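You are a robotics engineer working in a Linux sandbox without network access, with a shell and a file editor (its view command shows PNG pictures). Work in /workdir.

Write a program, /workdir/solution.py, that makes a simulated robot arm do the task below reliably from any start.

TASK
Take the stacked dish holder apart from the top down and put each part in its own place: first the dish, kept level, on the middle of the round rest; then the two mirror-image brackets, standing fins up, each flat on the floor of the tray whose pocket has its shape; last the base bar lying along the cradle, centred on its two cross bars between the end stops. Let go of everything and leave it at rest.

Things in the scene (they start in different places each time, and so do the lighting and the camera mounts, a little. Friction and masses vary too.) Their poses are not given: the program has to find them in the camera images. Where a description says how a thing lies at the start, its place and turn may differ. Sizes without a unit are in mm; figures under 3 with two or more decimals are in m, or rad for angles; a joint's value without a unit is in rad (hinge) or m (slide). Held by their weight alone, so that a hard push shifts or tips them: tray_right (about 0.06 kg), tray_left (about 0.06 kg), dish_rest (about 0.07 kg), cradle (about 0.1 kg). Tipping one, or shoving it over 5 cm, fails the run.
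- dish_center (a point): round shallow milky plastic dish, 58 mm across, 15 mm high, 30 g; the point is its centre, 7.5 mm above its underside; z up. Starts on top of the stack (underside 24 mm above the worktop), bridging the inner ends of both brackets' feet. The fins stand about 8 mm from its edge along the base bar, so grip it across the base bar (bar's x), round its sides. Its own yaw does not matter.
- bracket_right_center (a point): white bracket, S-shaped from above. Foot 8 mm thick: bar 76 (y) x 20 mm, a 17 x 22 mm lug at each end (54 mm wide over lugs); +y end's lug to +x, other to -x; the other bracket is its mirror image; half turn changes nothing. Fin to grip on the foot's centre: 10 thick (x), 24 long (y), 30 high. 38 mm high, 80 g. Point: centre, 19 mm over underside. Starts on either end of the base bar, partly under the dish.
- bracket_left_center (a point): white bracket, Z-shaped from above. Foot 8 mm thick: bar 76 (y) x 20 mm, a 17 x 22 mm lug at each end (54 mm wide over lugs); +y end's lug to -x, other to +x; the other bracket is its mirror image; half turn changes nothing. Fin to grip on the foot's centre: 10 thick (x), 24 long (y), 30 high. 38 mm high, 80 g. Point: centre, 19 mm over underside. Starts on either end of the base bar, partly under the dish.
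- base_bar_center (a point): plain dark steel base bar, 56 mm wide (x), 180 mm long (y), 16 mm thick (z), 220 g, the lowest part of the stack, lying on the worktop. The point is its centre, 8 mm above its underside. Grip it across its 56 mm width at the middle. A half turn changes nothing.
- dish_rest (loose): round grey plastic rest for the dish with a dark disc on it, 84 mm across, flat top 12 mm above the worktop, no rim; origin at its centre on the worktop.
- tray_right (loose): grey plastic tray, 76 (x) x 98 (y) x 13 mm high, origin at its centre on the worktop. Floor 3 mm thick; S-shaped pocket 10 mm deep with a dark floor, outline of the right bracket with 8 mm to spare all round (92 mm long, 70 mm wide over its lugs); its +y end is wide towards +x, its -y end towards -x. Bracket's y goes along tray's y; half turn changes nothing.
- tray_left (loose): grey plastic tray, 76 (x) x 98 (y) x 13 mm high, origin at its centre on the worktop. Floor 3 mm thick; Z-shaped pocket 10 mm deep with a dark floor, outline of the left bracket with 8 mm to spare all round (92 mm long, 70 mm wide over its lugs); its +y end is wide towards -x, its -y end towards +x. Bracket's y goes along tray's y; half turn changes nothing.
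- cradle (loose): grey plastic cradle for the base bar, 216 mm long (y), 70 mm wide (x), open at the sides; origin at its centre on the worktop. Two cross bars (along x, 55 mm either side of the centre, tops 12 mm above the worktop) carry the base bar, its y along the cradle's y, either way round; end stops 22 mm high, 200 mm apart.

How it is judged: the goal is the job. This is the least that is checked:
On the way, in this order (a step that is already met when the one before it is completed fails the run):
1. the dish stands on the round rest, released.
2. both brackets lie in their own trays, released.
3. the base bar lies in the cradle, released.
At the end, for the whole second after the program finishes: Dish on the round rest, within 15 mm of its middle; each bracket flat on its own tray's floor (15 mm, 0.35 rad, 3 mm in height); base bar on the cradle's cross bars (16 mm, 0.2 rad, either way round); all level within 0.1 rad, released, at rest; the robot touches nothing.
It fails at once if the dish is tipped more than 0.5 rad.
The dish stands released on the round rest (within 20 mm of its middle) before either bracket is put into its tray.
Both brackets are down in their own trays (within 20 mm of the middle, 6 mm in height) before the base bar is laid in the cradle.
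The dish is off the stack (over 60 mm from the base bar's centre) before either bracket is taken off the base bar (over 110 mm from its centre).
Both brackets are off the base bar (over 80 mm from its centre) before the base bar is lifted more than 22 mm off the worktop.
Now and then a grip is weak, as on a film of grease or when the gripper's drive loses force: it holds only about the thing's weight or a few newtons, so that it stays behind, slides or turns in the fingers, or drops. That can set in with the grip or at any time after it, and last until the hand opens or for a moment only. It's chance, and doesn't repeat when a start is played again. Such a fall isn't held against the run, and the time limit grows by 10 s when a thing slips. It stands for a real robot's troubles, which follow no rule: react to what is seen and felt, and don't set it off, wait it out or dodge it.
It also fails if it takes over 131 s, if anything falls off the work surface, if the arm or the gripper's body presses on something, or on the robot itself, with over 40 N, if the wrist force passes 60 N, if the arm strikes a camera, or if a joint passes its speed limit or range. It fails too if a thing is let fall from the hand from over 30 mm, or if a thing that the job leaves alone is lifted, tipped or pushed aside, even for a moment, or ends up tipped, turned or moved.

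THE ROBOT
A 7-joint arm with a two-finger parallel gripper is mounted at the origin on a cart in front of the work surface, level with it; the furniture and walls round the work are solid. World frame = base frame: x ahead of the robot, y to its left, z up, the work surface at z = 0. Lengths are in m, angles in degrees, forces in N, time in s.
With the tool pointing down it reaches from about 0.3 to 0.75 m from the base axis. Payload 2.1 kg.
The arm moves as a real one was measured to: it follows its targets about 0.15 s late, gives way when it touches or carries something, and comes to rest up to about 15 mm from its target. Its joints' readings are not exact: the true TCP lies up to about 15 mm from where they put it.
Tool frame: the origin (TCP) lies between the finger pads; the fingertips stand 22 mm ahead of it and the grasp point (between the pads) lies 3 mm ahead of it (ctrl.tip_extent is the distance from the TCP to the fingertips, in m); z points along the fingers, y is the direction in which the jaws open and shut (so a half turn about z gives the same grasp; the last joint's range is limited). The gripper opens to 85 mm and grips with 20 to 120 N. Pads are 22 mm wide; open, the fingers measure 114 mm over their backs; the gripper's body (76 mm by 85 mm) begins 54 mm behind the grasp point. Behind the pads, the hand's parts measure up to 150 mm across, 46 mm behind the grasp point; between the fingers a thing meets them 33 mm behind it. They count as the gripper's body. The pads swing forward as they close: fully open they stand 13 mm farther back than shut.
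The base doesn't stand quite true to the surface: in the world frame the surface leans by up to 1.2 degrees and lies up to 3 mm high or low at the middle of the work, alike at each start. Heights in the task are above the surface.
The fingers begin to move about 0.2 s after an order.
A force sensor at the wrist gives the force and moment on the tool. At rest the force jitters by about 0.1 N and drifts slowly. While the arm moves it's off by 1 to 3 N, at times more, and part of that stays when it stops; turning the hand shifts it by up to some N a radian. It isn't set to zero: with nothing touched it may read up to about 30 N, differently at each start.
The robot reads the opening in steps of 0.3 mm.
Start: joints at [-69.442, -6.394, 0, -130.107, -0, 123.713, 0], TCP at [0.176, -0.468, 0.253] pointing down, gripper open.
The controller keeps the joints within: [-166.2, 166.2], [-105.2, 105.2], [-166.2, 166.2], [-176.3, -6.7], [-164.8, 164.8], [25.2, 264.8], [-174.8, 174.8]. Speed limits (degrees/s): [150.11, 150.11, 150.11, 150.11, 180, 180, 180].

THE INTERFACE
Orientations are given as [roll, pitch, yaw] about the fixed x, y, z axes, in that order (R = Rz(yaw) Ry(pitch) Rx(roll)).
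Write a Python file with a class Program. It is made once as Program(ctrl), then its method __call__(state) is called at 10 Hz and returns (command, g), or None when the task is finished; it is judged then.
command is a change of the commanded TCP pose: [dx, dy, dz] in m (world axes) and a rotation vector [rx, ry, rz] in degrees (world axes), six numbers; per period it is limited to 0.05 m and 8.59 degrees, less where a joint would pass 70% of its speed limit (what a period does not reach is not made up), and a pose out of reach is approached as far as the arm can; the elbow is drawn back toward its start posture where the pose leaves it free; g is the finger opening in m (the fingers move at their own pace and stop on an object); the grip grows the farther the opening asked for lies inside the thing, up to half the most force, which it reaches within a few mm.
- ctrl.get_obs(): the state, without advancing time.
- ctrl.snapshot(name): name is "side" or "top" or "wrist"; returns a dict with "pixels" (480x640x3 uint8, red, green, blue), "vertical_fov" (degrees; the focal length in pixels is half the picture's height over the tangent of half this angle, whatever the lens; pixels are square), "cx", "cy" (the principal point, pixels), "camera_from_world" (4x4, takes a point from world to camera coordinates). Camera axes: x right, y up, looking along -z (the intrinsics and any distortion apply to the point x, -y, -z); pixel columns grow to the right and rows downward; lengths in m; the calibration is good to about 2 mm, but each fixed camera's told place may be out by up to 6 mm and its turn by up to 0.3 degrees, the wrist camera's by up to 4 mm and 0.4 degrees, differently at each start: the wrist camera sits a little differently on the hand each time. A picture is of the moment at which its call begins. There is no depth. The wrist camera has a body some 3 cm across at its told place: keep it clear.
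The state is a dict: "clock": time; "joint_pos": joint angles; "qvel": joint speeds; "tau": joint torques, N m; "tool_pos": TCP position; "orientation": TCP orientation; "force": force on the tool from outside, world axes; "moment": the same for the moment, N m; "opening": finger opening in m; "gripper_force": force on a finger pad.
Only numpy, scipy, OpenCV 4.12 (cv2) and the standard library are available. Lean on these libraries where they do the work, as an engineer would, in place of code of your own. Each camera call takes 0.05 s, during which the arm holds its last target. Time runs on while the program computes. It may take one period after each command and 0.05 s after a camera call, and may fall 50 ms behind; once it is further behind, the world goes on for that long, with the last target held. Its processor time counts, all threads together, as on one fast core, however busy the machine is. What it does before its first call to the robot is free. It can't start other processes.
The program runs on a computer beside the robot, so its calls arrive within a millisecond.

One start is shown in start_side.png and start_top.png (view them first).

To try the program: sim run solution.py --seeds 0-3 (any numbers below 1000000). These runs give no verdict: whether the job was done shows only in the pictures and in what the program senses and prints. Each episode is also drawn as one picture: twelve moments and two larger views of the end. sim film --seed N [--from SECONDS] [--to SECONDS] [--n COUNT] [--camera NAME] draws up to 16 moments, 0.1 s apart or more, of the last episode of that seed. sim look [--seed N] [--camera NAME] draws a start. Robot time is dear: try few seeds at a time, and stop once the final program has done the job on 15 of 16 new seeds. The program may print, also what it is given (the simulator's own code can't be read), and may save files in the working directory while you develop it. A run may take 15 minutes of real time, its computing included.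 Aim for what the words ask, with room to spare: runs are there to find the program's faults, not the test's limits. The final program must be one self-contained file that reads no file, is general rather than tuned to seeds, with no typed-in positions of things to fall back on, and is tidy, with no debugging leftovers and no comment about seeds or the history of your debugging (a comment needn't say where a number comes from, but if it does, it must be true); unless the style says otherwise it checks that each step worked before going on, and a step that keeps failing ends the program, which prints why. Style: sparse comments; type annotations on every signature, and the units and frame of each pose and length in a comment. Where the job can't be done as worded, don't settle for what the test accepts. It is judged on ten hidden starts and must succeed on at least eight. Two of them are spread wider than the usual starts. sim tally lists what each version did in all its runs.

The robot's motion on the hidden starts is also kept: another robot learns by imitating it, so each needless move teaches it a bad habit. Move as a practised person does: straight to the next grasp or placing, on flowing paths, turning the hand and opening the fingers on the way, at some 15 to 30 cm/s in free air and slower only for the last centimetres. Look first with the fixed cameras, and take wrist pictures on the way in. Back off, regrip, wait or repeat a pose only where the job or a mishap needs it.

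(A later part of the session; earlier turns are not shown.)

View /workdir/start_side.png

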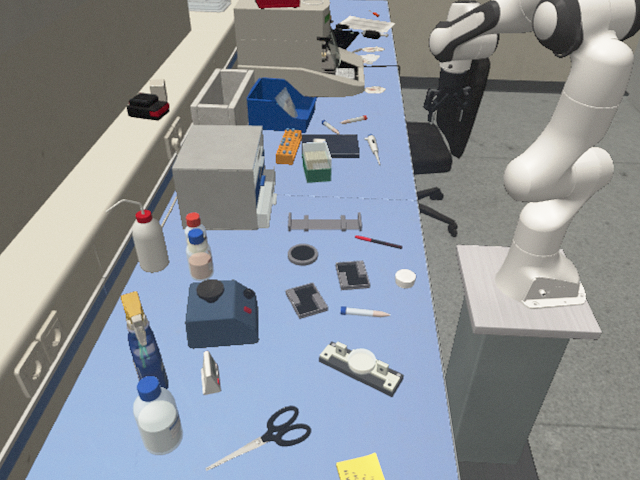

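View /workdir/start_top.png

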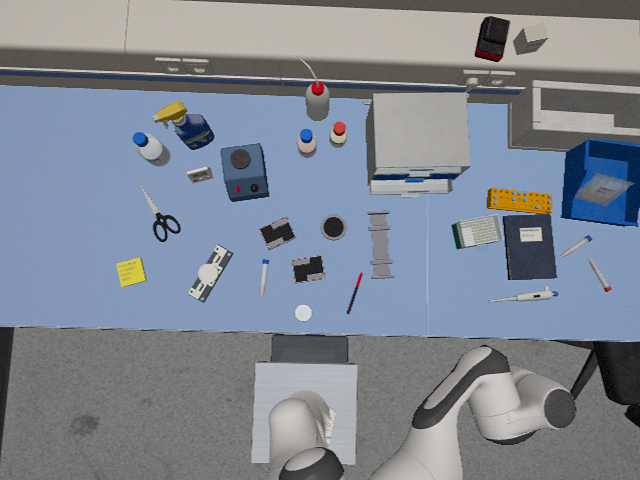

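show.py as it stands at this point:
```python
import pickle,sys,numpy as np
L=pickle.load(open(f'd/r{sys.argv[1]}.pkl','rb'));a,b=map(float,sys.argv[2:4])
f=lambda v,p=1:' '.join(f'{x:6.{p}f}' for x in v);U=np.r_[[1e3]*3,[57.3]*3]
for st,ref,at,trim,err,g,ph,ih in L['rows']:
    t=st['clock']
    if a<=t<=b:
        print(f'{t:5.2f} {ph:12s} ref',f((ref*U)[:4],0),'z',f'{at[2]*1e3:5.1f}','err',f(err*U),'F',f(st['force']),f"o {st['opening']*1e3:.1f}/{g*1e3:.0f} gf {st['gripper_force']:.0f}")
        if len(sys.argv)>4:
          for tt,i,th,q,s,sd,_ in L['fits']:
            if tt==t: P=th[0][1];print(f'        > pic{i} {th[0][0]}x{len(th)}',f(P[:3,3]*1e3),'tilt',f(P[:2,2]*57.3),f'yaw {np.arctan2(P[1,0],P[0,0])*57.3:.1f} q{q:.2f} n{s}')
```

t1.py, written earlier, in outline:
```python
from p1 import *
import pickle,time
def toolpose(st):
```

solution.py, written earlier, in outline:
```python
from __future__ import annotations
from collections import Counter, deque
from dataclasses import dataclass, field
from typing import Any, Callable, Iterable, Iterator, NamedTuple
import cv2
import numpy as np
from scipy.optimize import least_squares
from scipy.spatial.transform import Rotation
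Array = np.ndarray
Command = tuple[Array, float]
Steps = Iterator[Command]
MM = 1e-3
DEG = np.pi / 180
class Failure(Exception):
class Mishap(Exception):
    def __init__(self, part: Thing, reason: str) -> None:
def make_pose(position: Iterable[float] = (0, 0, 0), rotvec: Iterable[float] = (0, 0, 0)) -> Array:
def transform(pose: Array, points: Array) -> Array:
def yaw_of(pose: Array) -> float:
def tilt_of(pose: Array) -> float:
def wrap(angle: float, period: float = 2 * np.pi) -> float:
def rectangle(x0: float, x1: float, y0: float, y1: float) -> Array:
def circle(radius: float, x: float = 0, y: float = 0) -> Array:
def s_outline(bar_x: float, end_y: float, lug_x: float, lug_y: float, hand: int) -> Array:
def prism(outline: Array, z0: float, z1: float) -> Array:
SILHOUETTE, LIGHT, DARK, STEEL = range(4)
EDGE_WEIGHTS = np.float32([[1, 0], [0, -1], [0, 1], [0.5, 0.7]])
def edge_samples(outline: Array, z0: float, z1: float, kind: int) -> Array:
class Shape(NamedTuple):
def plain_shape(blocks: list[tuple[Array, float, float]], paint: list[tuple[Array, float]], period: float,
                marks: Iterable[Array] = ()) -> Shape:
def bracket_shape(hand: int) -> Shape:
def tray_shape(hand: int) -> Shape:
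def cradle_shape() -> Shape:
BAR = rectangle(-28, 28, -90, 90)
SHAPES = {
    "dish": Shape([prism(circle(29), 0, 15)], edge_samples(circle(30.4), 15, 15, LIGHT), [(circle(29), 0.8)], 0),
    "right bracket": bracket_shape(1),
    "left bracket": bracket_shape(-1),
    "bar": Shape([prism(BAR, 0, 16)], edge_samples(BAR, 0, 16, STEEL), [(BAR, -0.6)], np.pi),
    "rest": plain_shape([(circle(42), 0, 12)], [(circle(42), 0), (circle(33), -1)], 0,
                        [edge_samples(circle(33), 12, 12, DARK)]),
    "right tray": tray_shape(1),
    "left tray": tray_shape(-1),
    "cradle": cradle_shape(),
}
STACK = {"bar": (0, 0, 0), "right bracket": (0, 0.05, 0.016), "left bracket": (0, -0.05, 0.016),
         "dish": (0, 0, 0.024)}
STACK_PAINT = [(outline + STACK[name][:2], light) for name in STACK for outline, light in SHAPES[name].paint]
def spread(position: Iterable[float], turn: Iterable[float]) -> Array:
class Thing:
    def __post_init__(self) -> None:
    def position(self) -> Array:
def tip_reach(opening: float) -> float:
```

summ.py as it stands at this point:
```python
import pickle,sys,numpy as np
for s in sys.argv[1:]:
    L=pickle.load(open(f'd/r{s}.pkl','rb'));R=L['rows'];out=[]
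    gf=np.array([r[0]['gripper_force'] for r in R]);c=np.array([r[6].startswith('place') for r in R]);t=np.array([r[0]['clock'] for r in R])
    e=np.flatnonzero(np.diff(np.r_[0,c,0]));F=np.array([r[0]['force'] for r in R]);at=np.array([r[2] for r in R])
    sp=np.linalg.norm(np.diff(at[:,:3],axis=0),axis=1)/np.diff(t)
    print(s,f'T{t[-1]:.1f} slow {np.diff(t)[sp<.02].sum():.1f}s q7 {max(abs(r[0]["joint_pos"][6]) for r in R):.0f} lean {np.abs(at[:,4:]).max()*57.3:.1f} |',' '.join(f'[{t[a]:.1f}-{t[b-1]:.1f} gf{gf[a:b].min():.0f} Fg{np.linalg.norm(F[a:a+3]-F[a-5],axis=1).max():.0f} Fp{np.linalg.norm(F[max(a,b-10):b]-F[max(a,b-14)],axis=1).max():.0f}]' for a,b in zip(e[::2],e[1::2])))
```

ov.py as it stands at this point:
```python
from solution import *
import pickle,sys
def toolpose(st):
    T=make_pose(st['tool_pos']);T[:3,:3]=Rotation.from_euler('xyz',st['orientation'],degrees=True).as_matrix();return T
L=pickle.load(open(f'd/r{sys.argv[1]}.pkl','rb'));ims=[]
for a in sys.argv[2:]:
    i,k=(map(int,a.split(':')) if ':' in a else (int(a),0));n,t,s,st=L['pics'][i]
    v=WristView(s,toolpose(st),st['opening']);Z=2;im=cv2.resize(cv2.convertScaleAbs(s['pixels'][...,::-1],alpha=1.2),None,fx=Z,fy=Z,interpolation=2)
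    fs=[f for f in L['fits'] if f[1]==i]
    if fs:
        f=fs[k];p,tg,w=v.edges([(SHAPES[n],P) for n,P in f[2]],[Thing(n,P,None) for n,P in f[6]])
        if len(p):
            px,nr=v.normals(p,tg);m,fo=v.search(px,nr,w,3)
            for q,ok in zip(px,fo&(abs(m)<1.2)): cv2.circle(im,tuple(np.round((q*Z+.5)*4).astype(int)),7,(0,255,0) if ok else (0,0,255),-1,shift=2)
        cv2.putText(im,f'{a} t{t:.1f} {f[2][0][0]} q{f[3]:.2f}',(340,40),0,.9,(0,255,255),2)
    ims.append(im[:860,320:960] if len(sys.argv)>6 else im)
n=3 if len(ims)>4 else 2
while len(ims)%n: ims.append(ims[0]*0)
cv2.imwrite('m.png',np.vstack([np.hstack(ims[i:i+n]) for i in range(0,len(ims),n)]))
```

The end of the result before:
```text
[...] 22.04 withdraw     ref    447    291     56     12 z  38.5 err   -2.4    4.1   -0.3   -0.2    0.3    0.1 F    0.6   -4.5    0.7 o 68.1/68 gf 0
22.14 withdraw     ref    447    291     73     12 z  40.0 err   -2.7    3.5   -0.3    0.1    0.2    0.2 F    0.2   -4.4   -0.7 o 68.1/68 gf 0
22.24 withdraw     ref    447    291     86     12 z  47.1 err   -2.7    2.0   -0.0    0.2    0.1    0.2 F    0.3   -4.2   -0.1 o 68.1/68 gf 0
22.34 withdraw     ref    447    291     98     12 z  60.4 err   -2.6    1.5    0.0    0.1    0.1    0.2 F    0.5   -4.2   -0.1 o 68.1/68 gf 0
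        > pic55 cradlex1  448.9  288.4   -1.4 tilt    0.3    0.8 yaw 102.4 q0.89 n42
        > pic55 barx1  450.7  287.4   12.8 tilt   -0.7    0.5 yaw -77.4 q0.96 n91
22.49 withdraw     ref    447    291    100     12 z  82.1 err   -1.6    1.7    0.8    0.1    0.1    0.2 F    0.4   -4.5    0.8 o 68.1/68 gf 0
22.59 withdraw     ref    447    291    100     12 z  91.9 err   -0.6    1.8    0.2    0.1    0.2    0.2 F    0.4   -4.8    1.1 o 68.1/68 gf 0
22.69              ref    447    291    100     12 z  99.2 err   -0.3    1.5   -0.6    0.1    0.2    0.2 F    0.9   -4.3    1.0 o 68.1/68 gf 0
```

```bash
cd /workdir; python3 ov.py 7 49:1 50:1 52:1 25:-1; python3 show.py 2 16 21 f | cut -c1-150 | grep -v '>'
```

View /workdir/m.png

```text
16.07 pick         ref    451    273     58     -9 z  57.6 err   -1.5    0.2    2.4    0.0   -0.3   -0.2 F   -0.0   -1.2   -7.5 o 33.9/2 gf 0
16.17 pick         ref    451    273     58     -9 z  58.0 err   -1.1   -0.7    0.5   -0.1   -0.2   -0.1 F   -0.6   -1.3   -7.2 o 33.9/2 gf 0
16.27 pick         ref    451    273     58     -9 z  58.9 err   -1.3   -1.3   -0.5   -0.2   -0.2    0.0 F   -0.0   -1.4   -7.0 o 20.7/2 gf 0
16.37 place/carry  ref    451    273     64     -9 z  59.3 err   -1.8   -0.9   -0.9   -0.2   -0.1    0.1 F    0.5   -0.9   -6.4 o 8.5/2 gf 61
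16.47 place/carry  ref    451    273     76     -9 z  59.4 err   -1.8   -0.6   -0.9   -0.2    0.0    0.2 F   -0.4   -1.7   -8.0 o 8.5/2 gf 61
16.57 place/carry  ref    452    269     90     -8 z  60.2 err   -1.9   -0.3   -0.2   -0.1    0.0    0.2 F   -0.1   -1.7   -8.5 o 8.5/2 gf 61
16.67 place/carry  ref    453    260    100     -6 z  66.0 err   -1.5    0.3    1.5    0.2    0.0    0.1 F   -0.5   -1.0   -9.8 o 8.5/2 gf 61
16.77 place/carry  ref    457    237    106      0 z  77.5 err   -1.7    0.8    2.4    0.2   -0.0    0.0 F   -1.1   -1.3   -7.9 o 8.5/2 gf 61
16.92 place/carry  ref    460    217    106      5 z  95.8 err   -0.8   -1.2    1.7    0.6    0.0    0.1 F    0.1   -1.3   -5.5 o 8.5/2 gf 61
17.02 place/carry  ref    464    195    106     11 z 102.9 err    0.5   -3.3    0.0    0.3    0.1    0.2 F    0.2    0.6   -7.2 o 8.5/2 gf 61
17.12 place/carry  ref    467    173    106     16 z 106.8 err   -0.2    0.6   -0.8   -0.1    0.1    0.1 F   -0.4    0.8   -7.8 o 8.5/2 gf 61
17.22 place/carry  ref    471    150    106     22 z 107.6 err    0.1    3.2   -1.6   -0.1    0.0   -0.1 F   -0.7   -0.4   -8.2 o 8.5/2 gf 61
17.32 place/carry  ref    475    128    106     27 z 107.3 err    0.7    3.0   -1.3   -0.0   -0.0   -0.1 F    0.3   -0.2   -6.6 o 8.5/2 gf 61
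17.42 place/carry  ref    478    106    106     33 z 106.6 err    1.3    1.4   -0.6   -0.0   -0.0   -0.1 F   -0.4   -0.3   -7.7 o 8.5/2 gf 61
17.52 place/carry  ref    482     84    106     39 z 106.0 err    1.4   -0.0   -0.0   -0.0   -0.0   -0.1 F   -0.6   -0.4   -8.0 o 8.5/2 gf 61
17.62 place/carry  ref    489     50    106     47 z 105.9 err    1.0   -0.3    0.1   -0.0   -0.0   -0.1 F    0.1   -1.3   -6.1 o 8.5/2 gf 61
17.77 place/carry  ref    494     16    106     56 z 106.1 err    0.8   -1.7   -0.1    0.9   -0.1   -0.1 F   -1.3   -2.5   -9.4 o 8.5/2 gf 61
17.92 place/carry  ref    498    -10     99     63 z 106.3 err    2.8   -9.6   -0.3    3.0    0.6   -0.4 F   -0.8   -2.1   -7.5 o 8.5/2 gf 61
18.07 place/carry  ref    499    -27     84     67 z 106.6 err    3.8  -14.3   -0.7    4.7    0.7   -0.5 F   -0.1   -1.5   -6.9 o 8.5/2 gf 61
18.22 place/carry  ref    499    -33     68     68 z 102.8 err    4.4  -14.3   -2.3    5.0    0.6   -0.2 F    0.5   -2.6   -6.8 o 8.5/2 gf 61
18.37 place/carry  ref    498    -32     67     68 z  87.6 err    4.7  -12.2   -1.3    4.8    0.5   -0.1 F   -0.5   -2.9   -6.8 o 8.5/2 gf 61
18.52 place/carry  ref    498    -31     67     68 z  69.4 err    2.5  -11.3    1.5    4.5    0.6   -0.3 F   -0.1   -0.5   -9.9 o 8.5/2 gf 61
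18.67 place/carry  ref    497    -31     67     68 z  62.0 err    0.2  -10.7    5.3    4.4    0.6   -0.3 F   -0.6   -1.4   -8.6 o 8.5/2 gf 61
18.77 place/carry  ref    497    -31     67     68 z  62.8 err   -1.0  -10.3    4.2    4.4    0.6   -0.2 F   -0.3   -0.9   -7.7 o 8.5/2 gf 61
18.87 place/carry  ref    497    -31     67     68 z  64.3 err   -2.0   -9.8    2.8    4.2    0.6   -0.1 F   -0.4   -0.9   -8.1 o 8.5/2 gf 61
18.97 place/carry  ref    497    -31     67     68 z  66.5 err   -2.1   -9.0    0.6    4.1    0.6    0.0 F   -0.7   -0.6   -7.9 o 8.5/2 gf 61
19.07 place/carry  ref    497    -31     67     68 z  67.8 err   -1.1   -8.0   -0.7    3.8    0.5    0.0 F   -1.3   -1.2   -7.8 o 8.5/2 gf 61
19.17 place/carry  ref    497    -31     67     68 z  67.8 err   -0.3   -6.9   -0.7    3.6    0.5    0.0 F   -0.9   -0.9   -7.9 o 9.2/2 gf 31
19.27 place/carry  ref    497    -31     67     68 z  67.7 err   -0.0   -6.1   -0.6    3.4    0.4   -0.0 F   -0.8   -1.3   -7.5 o 9.2/2 gf 30
19.37 place/carry  ref    497    -31     67     68 z  67.7 err   -0.0   -5.5   -0.6    3.1    0.4    0.0 F   -0.7   -1.0   -7.9 o 9.2/2 gf 30
19.47 place/carry  ref    497    -31     67     68 z  67.7 err    0.0   -4.9   -0.6    2.9    0.3    0.0 F   -0.5   -0.9   -7.7 o 9.2/2 gf 30
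19.57 place/carry  ref    497    -31     61     68 z  67.7 err    0.0   -4.2   -0.6    2.6    0.3    0.0 F   -0.9   -1.0   -7.9 o 9.2/2 gf 30
19.67 place/carry  ref    497    -31     56     68 z  67.6 err    0.1   -3.7   -0.5    2.4    0.3    0.0 F   -0.7   -1.2   -7.3 o 9.2/2 gf 30
19.77 place/carry  ref    497    -31     52     68 z  65.2 err    1.1   -3.5    0.4    2.2    0.2   -0.2 F   -0.6   -1.1   -6.8 o 9.2/2 gf 30
19.87 place/carry  ref    497    -31     52     68 z  59.7 err    1.7   -3.3   -0.0    1.9    0.1   -0.2 F   -1.1   -0.8   -7.9 o 9.2/2 gf 30
19.97 place/carry  ref    497    -31     50     68 z  54.9 err    1.8   -3.0   -0.0    1.7    0.1   -0.2 F   -1.0   -1.0   -8.6 o 9.2/2 gf 30
20.07 place/carry  ref    497    -31     48     68 z  52.0 err    1.9   -2.5    0.2    1.5    0.1   -0.2 F   -0.8   -1.2   -7.7 o 9.2/2 gf 30
20.17 place/carry  ref    497    -31     46     68 z  50.6 err    2.0   -2.5    0.5    1.5    0.1   -0.2 F   -1.0   -1.1   -7.0 o 9.2/2 gf 30
20.27 place/carry  ref    497    -31     44     68 z  49.6 err    2.0   -2.6   -0.3    1.5    0.2   -0.2 F   -0.8   -0.7   -7.1 o 9.2/2 gf 30
20.37 place        ref    497    -31     47     68 z  48.3 err    1.9   -2.9   -0.8    1.5    0.2   -0.1 F   -1.7   -1.1   -5.2 o 9.2/22 gf 30
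20.47 place        ref    497    -31     47     68 z  47.7 err    1.9   -3.1   -2.0    1.4    0.2   -0.1 F   -1.2   -1.2   -5.3 o 9.2/22 gf 30
20.57 place        ref    497    -31     47     68 z  47.8 err    1.8   -3.1   -2.7    1.4    0.2   -0.1 F   -0.6   -1.3   -7.8 o 9.2/22 gf 30
20.67 pick         ref    497    -31     53     68 z  47.8 err    1.8   -3.1   -0.5    1.4    0.2   -0.1 F   -0.8   -1.2   -6.9 o 21.4/22 gf 0
20.77 pick         ref    497    -31     65     68 z  47.8 err    1.8   -3.1   -0.5    1.4    0.2   -0.1 F   -0.7   -1.1   -7.0 o 22.0/22 gf 0
20.87 pick         ref    497    -31     82     68 z  49.5 err    1.0   -2.9   -0.7    1.5    0.2    0.1 F   -1.0   -1.7   -7.9 o 22.0/22 gf 0
20.97 pick         ref    497    -27     98     67 z  56.8 err   -0.0   -2.2   -0.4    1.5    0.1    0.2 F   -0.1   -1.7   -7.7 o 22.0/22 gf 0
Traceback (most recent call last):
  File "/workdir/ov.py", line 8, in <module>
    v=WristView(s,toolpose(st),st['opening']);Z=2;im=cv2.resize(cv2.convertScaleAbs(s['pixels'][...,::-1],alpha=1.2),None,fx=Z,fy=Z,interpolation=2)
TypeError: WristView.__init__() missing 1 required positional argument: 'mount_error'
```

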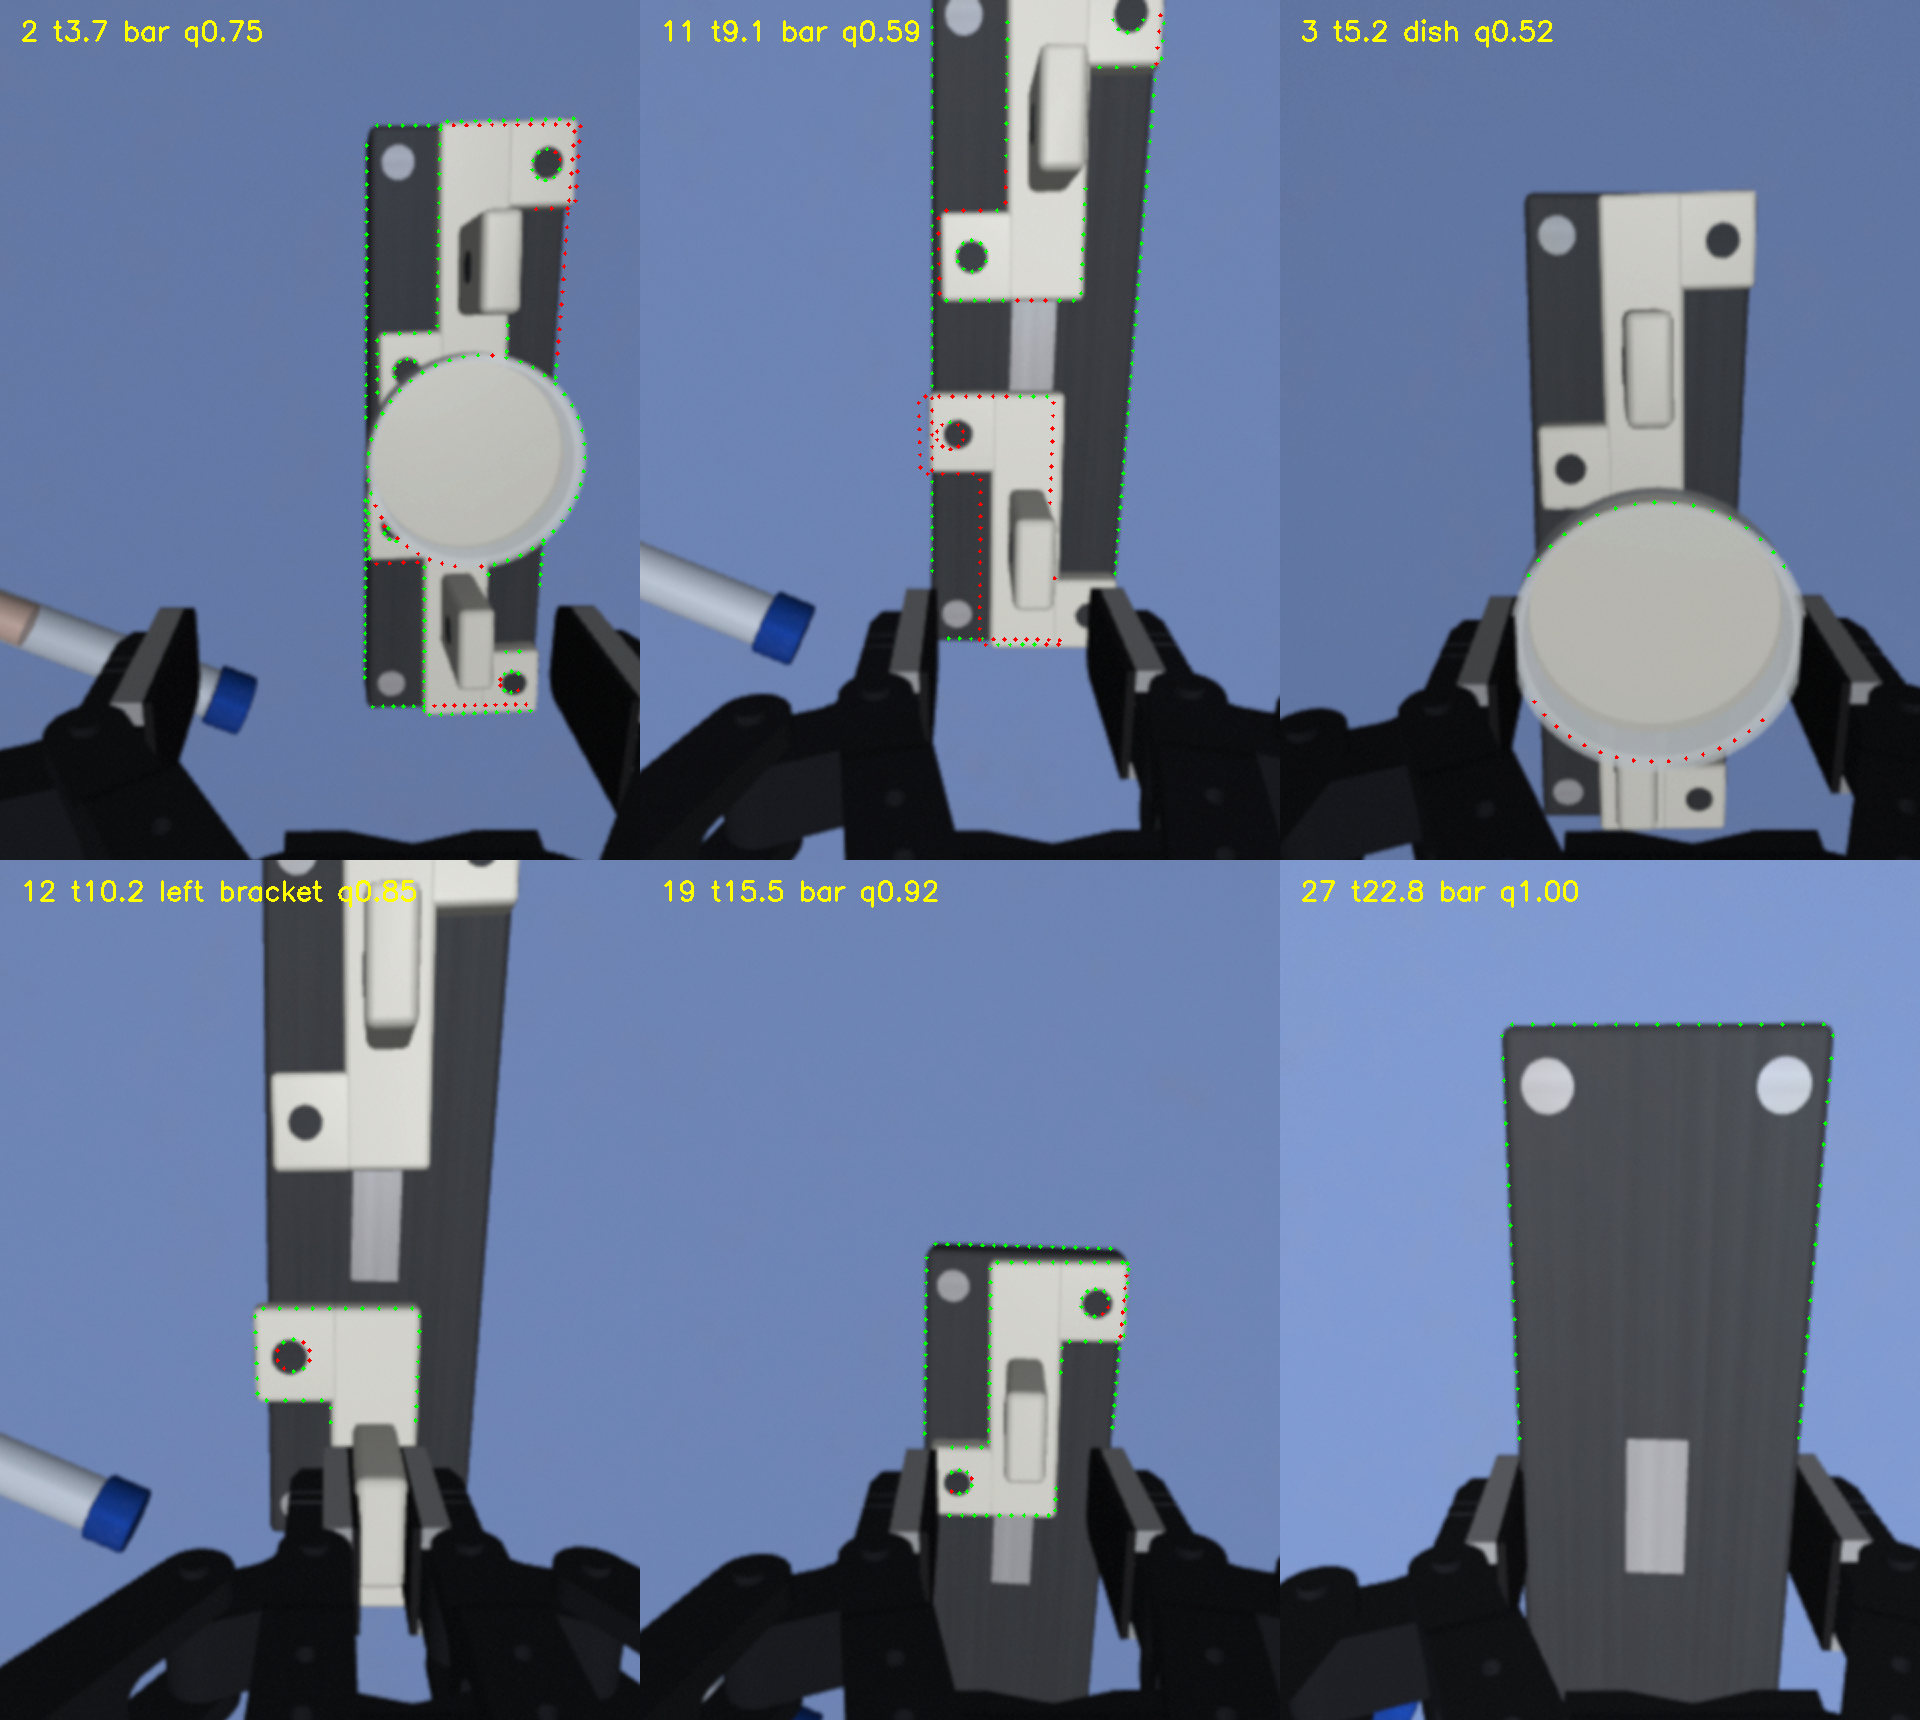

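```bash
cd /workdir; sed -i "s/^L=pickle.load(open(f'd\/r{sys.argv\[1\]}.pkl','rb'));ims=\[\]/&\nn,t,s,st=L['pics'][0];ME=WristView(s,toolpose(st),st['opening'],np.zeros(3)).pad_offset()/; s/v=WristView(s,toolpose(st),st\['opening'\])/v=WristView(s,toolpose(st),st['opening'],ME)/" ov.py;  python3 ov.py 7 49:1 50:1 52:1 27:-1
cat > t4.py <<'E'
from solution import *
import solution as S,pickle
from t1 import toolpose
def shape(pw=25,pt=4,cw=7,ew=4,W=35,eh=22,ey=104):
    b=[(rectangle(-pw,pw,-100,100),0,pt)]+[(rectangle(-W,W,y-cw,y+cw),0,12) for y in(-55,55)]+[(rectangle(-W,W,y-ew,y+ew),0,eh) for y in(-ey,ey)]
    return plain_shape(b,[],np.pi)
V=[]
for s in(2,4,6,7):
    L=pickle.load(open(f'd/r{s}.pkl','rb'));n,t,p,st=L['pics'][0];ME=WristView(p,toolpose(st),st['opening'],np.zeros(3)).pad_offset()
    for f in L['fits']:
        if f[2][0][0]=='cradle' and f[3]>.6:
            n,t,p,st=L['pics'][f[1]];V.append((s,WristView(p,toolpose(st),st['opening'],ME),f[2][0][1],[Thing(n,P,None) for n,P in f[6]]))
def ev(show=False,**k):
    S.SHAPES['cradle']=shape(**k);E=[]
    for s,v,P,o in V:
        f=v.fit([Thing('cradle',P,None)],o,spread((3,3,5),(3,3,1)));Q=f.move@P
        if f.hits<45: continue
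        p,t,w=v.edges([(S.SHAPES['cradle'],Q)],o);px,n=v.normals(p,t);m,fo=v.search(px,n,w,3);E+=list(np.minimum(abs(m),1)**2)
        if show: print(s,np.round(Q[:3,3]*1e3,1),np.round(Q[:2,2]*57.3,1),np.round(P[:2,2]*57.3,1),f.hits,round(f.quality,2),'dist',np.round(np.linalg.norm((v.tool-Q)[:2,3]),2))
    return np.sqrt(np.mean(E))
print(ev(True))
for k,vs in dict(pw=[24,24.5,25.5],pt=[2,3,5],cw=[6,6.5,7.5],ew=[3.5,4.5],W=[34.5,35.5],eh=[21,21.5],ey=[103.5,104.5]).items(): print(k,[(v,round(ev(**{k:v}),3)) for v in vs])
E
python3 t4.py
```

View /workdir/m.png

```text
2 [ 494.3 -249.6    7.5] [-1.5 -2.2] [-0.6  0.7] 116 0.94 dist 0.16
2 [ 492.6 -250.4    4.8] [-0.6 -1.1] [-0.6  0.7] 110 0.93 dist 0.12
2 [ 490.9 -250.8    2.7] [-0.1 -1.1] [-0.6  0.7] 94 0.92 dist 0.08
2 [ 490.2 -249.2    4.7] [-0.2  1.4] [-0.6  0.7] 64 0.97 dist 0.03
4 [ 441.8 -329.3   10.1] [-0.6 -2.3] [-0.3  0.3] 139 0.92 dist 0.16
4 [ 440.2 -329.9    8.9] [-0.6 -2.2] [-0.4  0.2] 121 0.92 dist 0.12
4 [ 438.  -330.7    5.9] [ 0.1 -0.4] [-0.3  0.2] 108 0.9 dist 0.08
4 [ 436.4 -330.     6. ] [0.5 1.2] [-0.3  0.2] 66 0.97 dist 0.04
6 [ 483.3 -338.2    7.9] [-0.5 -0.6] [-0.5  1. ] 95 0.89 dist 0.16
6 [ 481.6 -338.1    7.5] [ 0.2 -1.1] [-0.5  1. ] 109 0.92 dist 0.12
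6 [ 479.8 -338.     6.3] [ 0.4 -0.1] [-0.5  1. ] 101 0.92 dist 0.08
6 [ 478.5 -337.     6.7] [0.2 1.8] [-0.4  1. ] 65 0.97 dist 0.03
7 [442.6 294.   -8.8] [-0.3  1. ] [0.4 0.7] 83 0.9 dist 0.16
7 [445.2 289.9  -3.5] [-0.5  2.6] [0.4 0.7] 98 0.92 dist 0.12
7 [447.  288.6  -2.6] [-0.2  1.1] [0.3 0.7] 63 0.97 dist 0.07
0.3843253525376576
pw [(24, np.float64(0.463)), (24.5, np.float64(0.404)), (25.5, np.float64(0.429))]
pt [(2, np.float64(0.415)), (3, np.float64(0.385)), (5, np.float64(0.416))]
cw [(6, np.float64(0.398)), (6.5, np.float64(0.371)), (7.5, np.float64(0.401))]
ew [(3.5, np.float64(0.372)), (4.5, np.float64(0.384))]
W [(34.5, np.float64(0.397)), (35.5, np.float64(0.433))]
eh [(21, np.float64(0.385)), (21.5, np.float64(0.381))]
ey [(103.5, np.float64(0.404)), (104.5, np.float64(0.368))]
```

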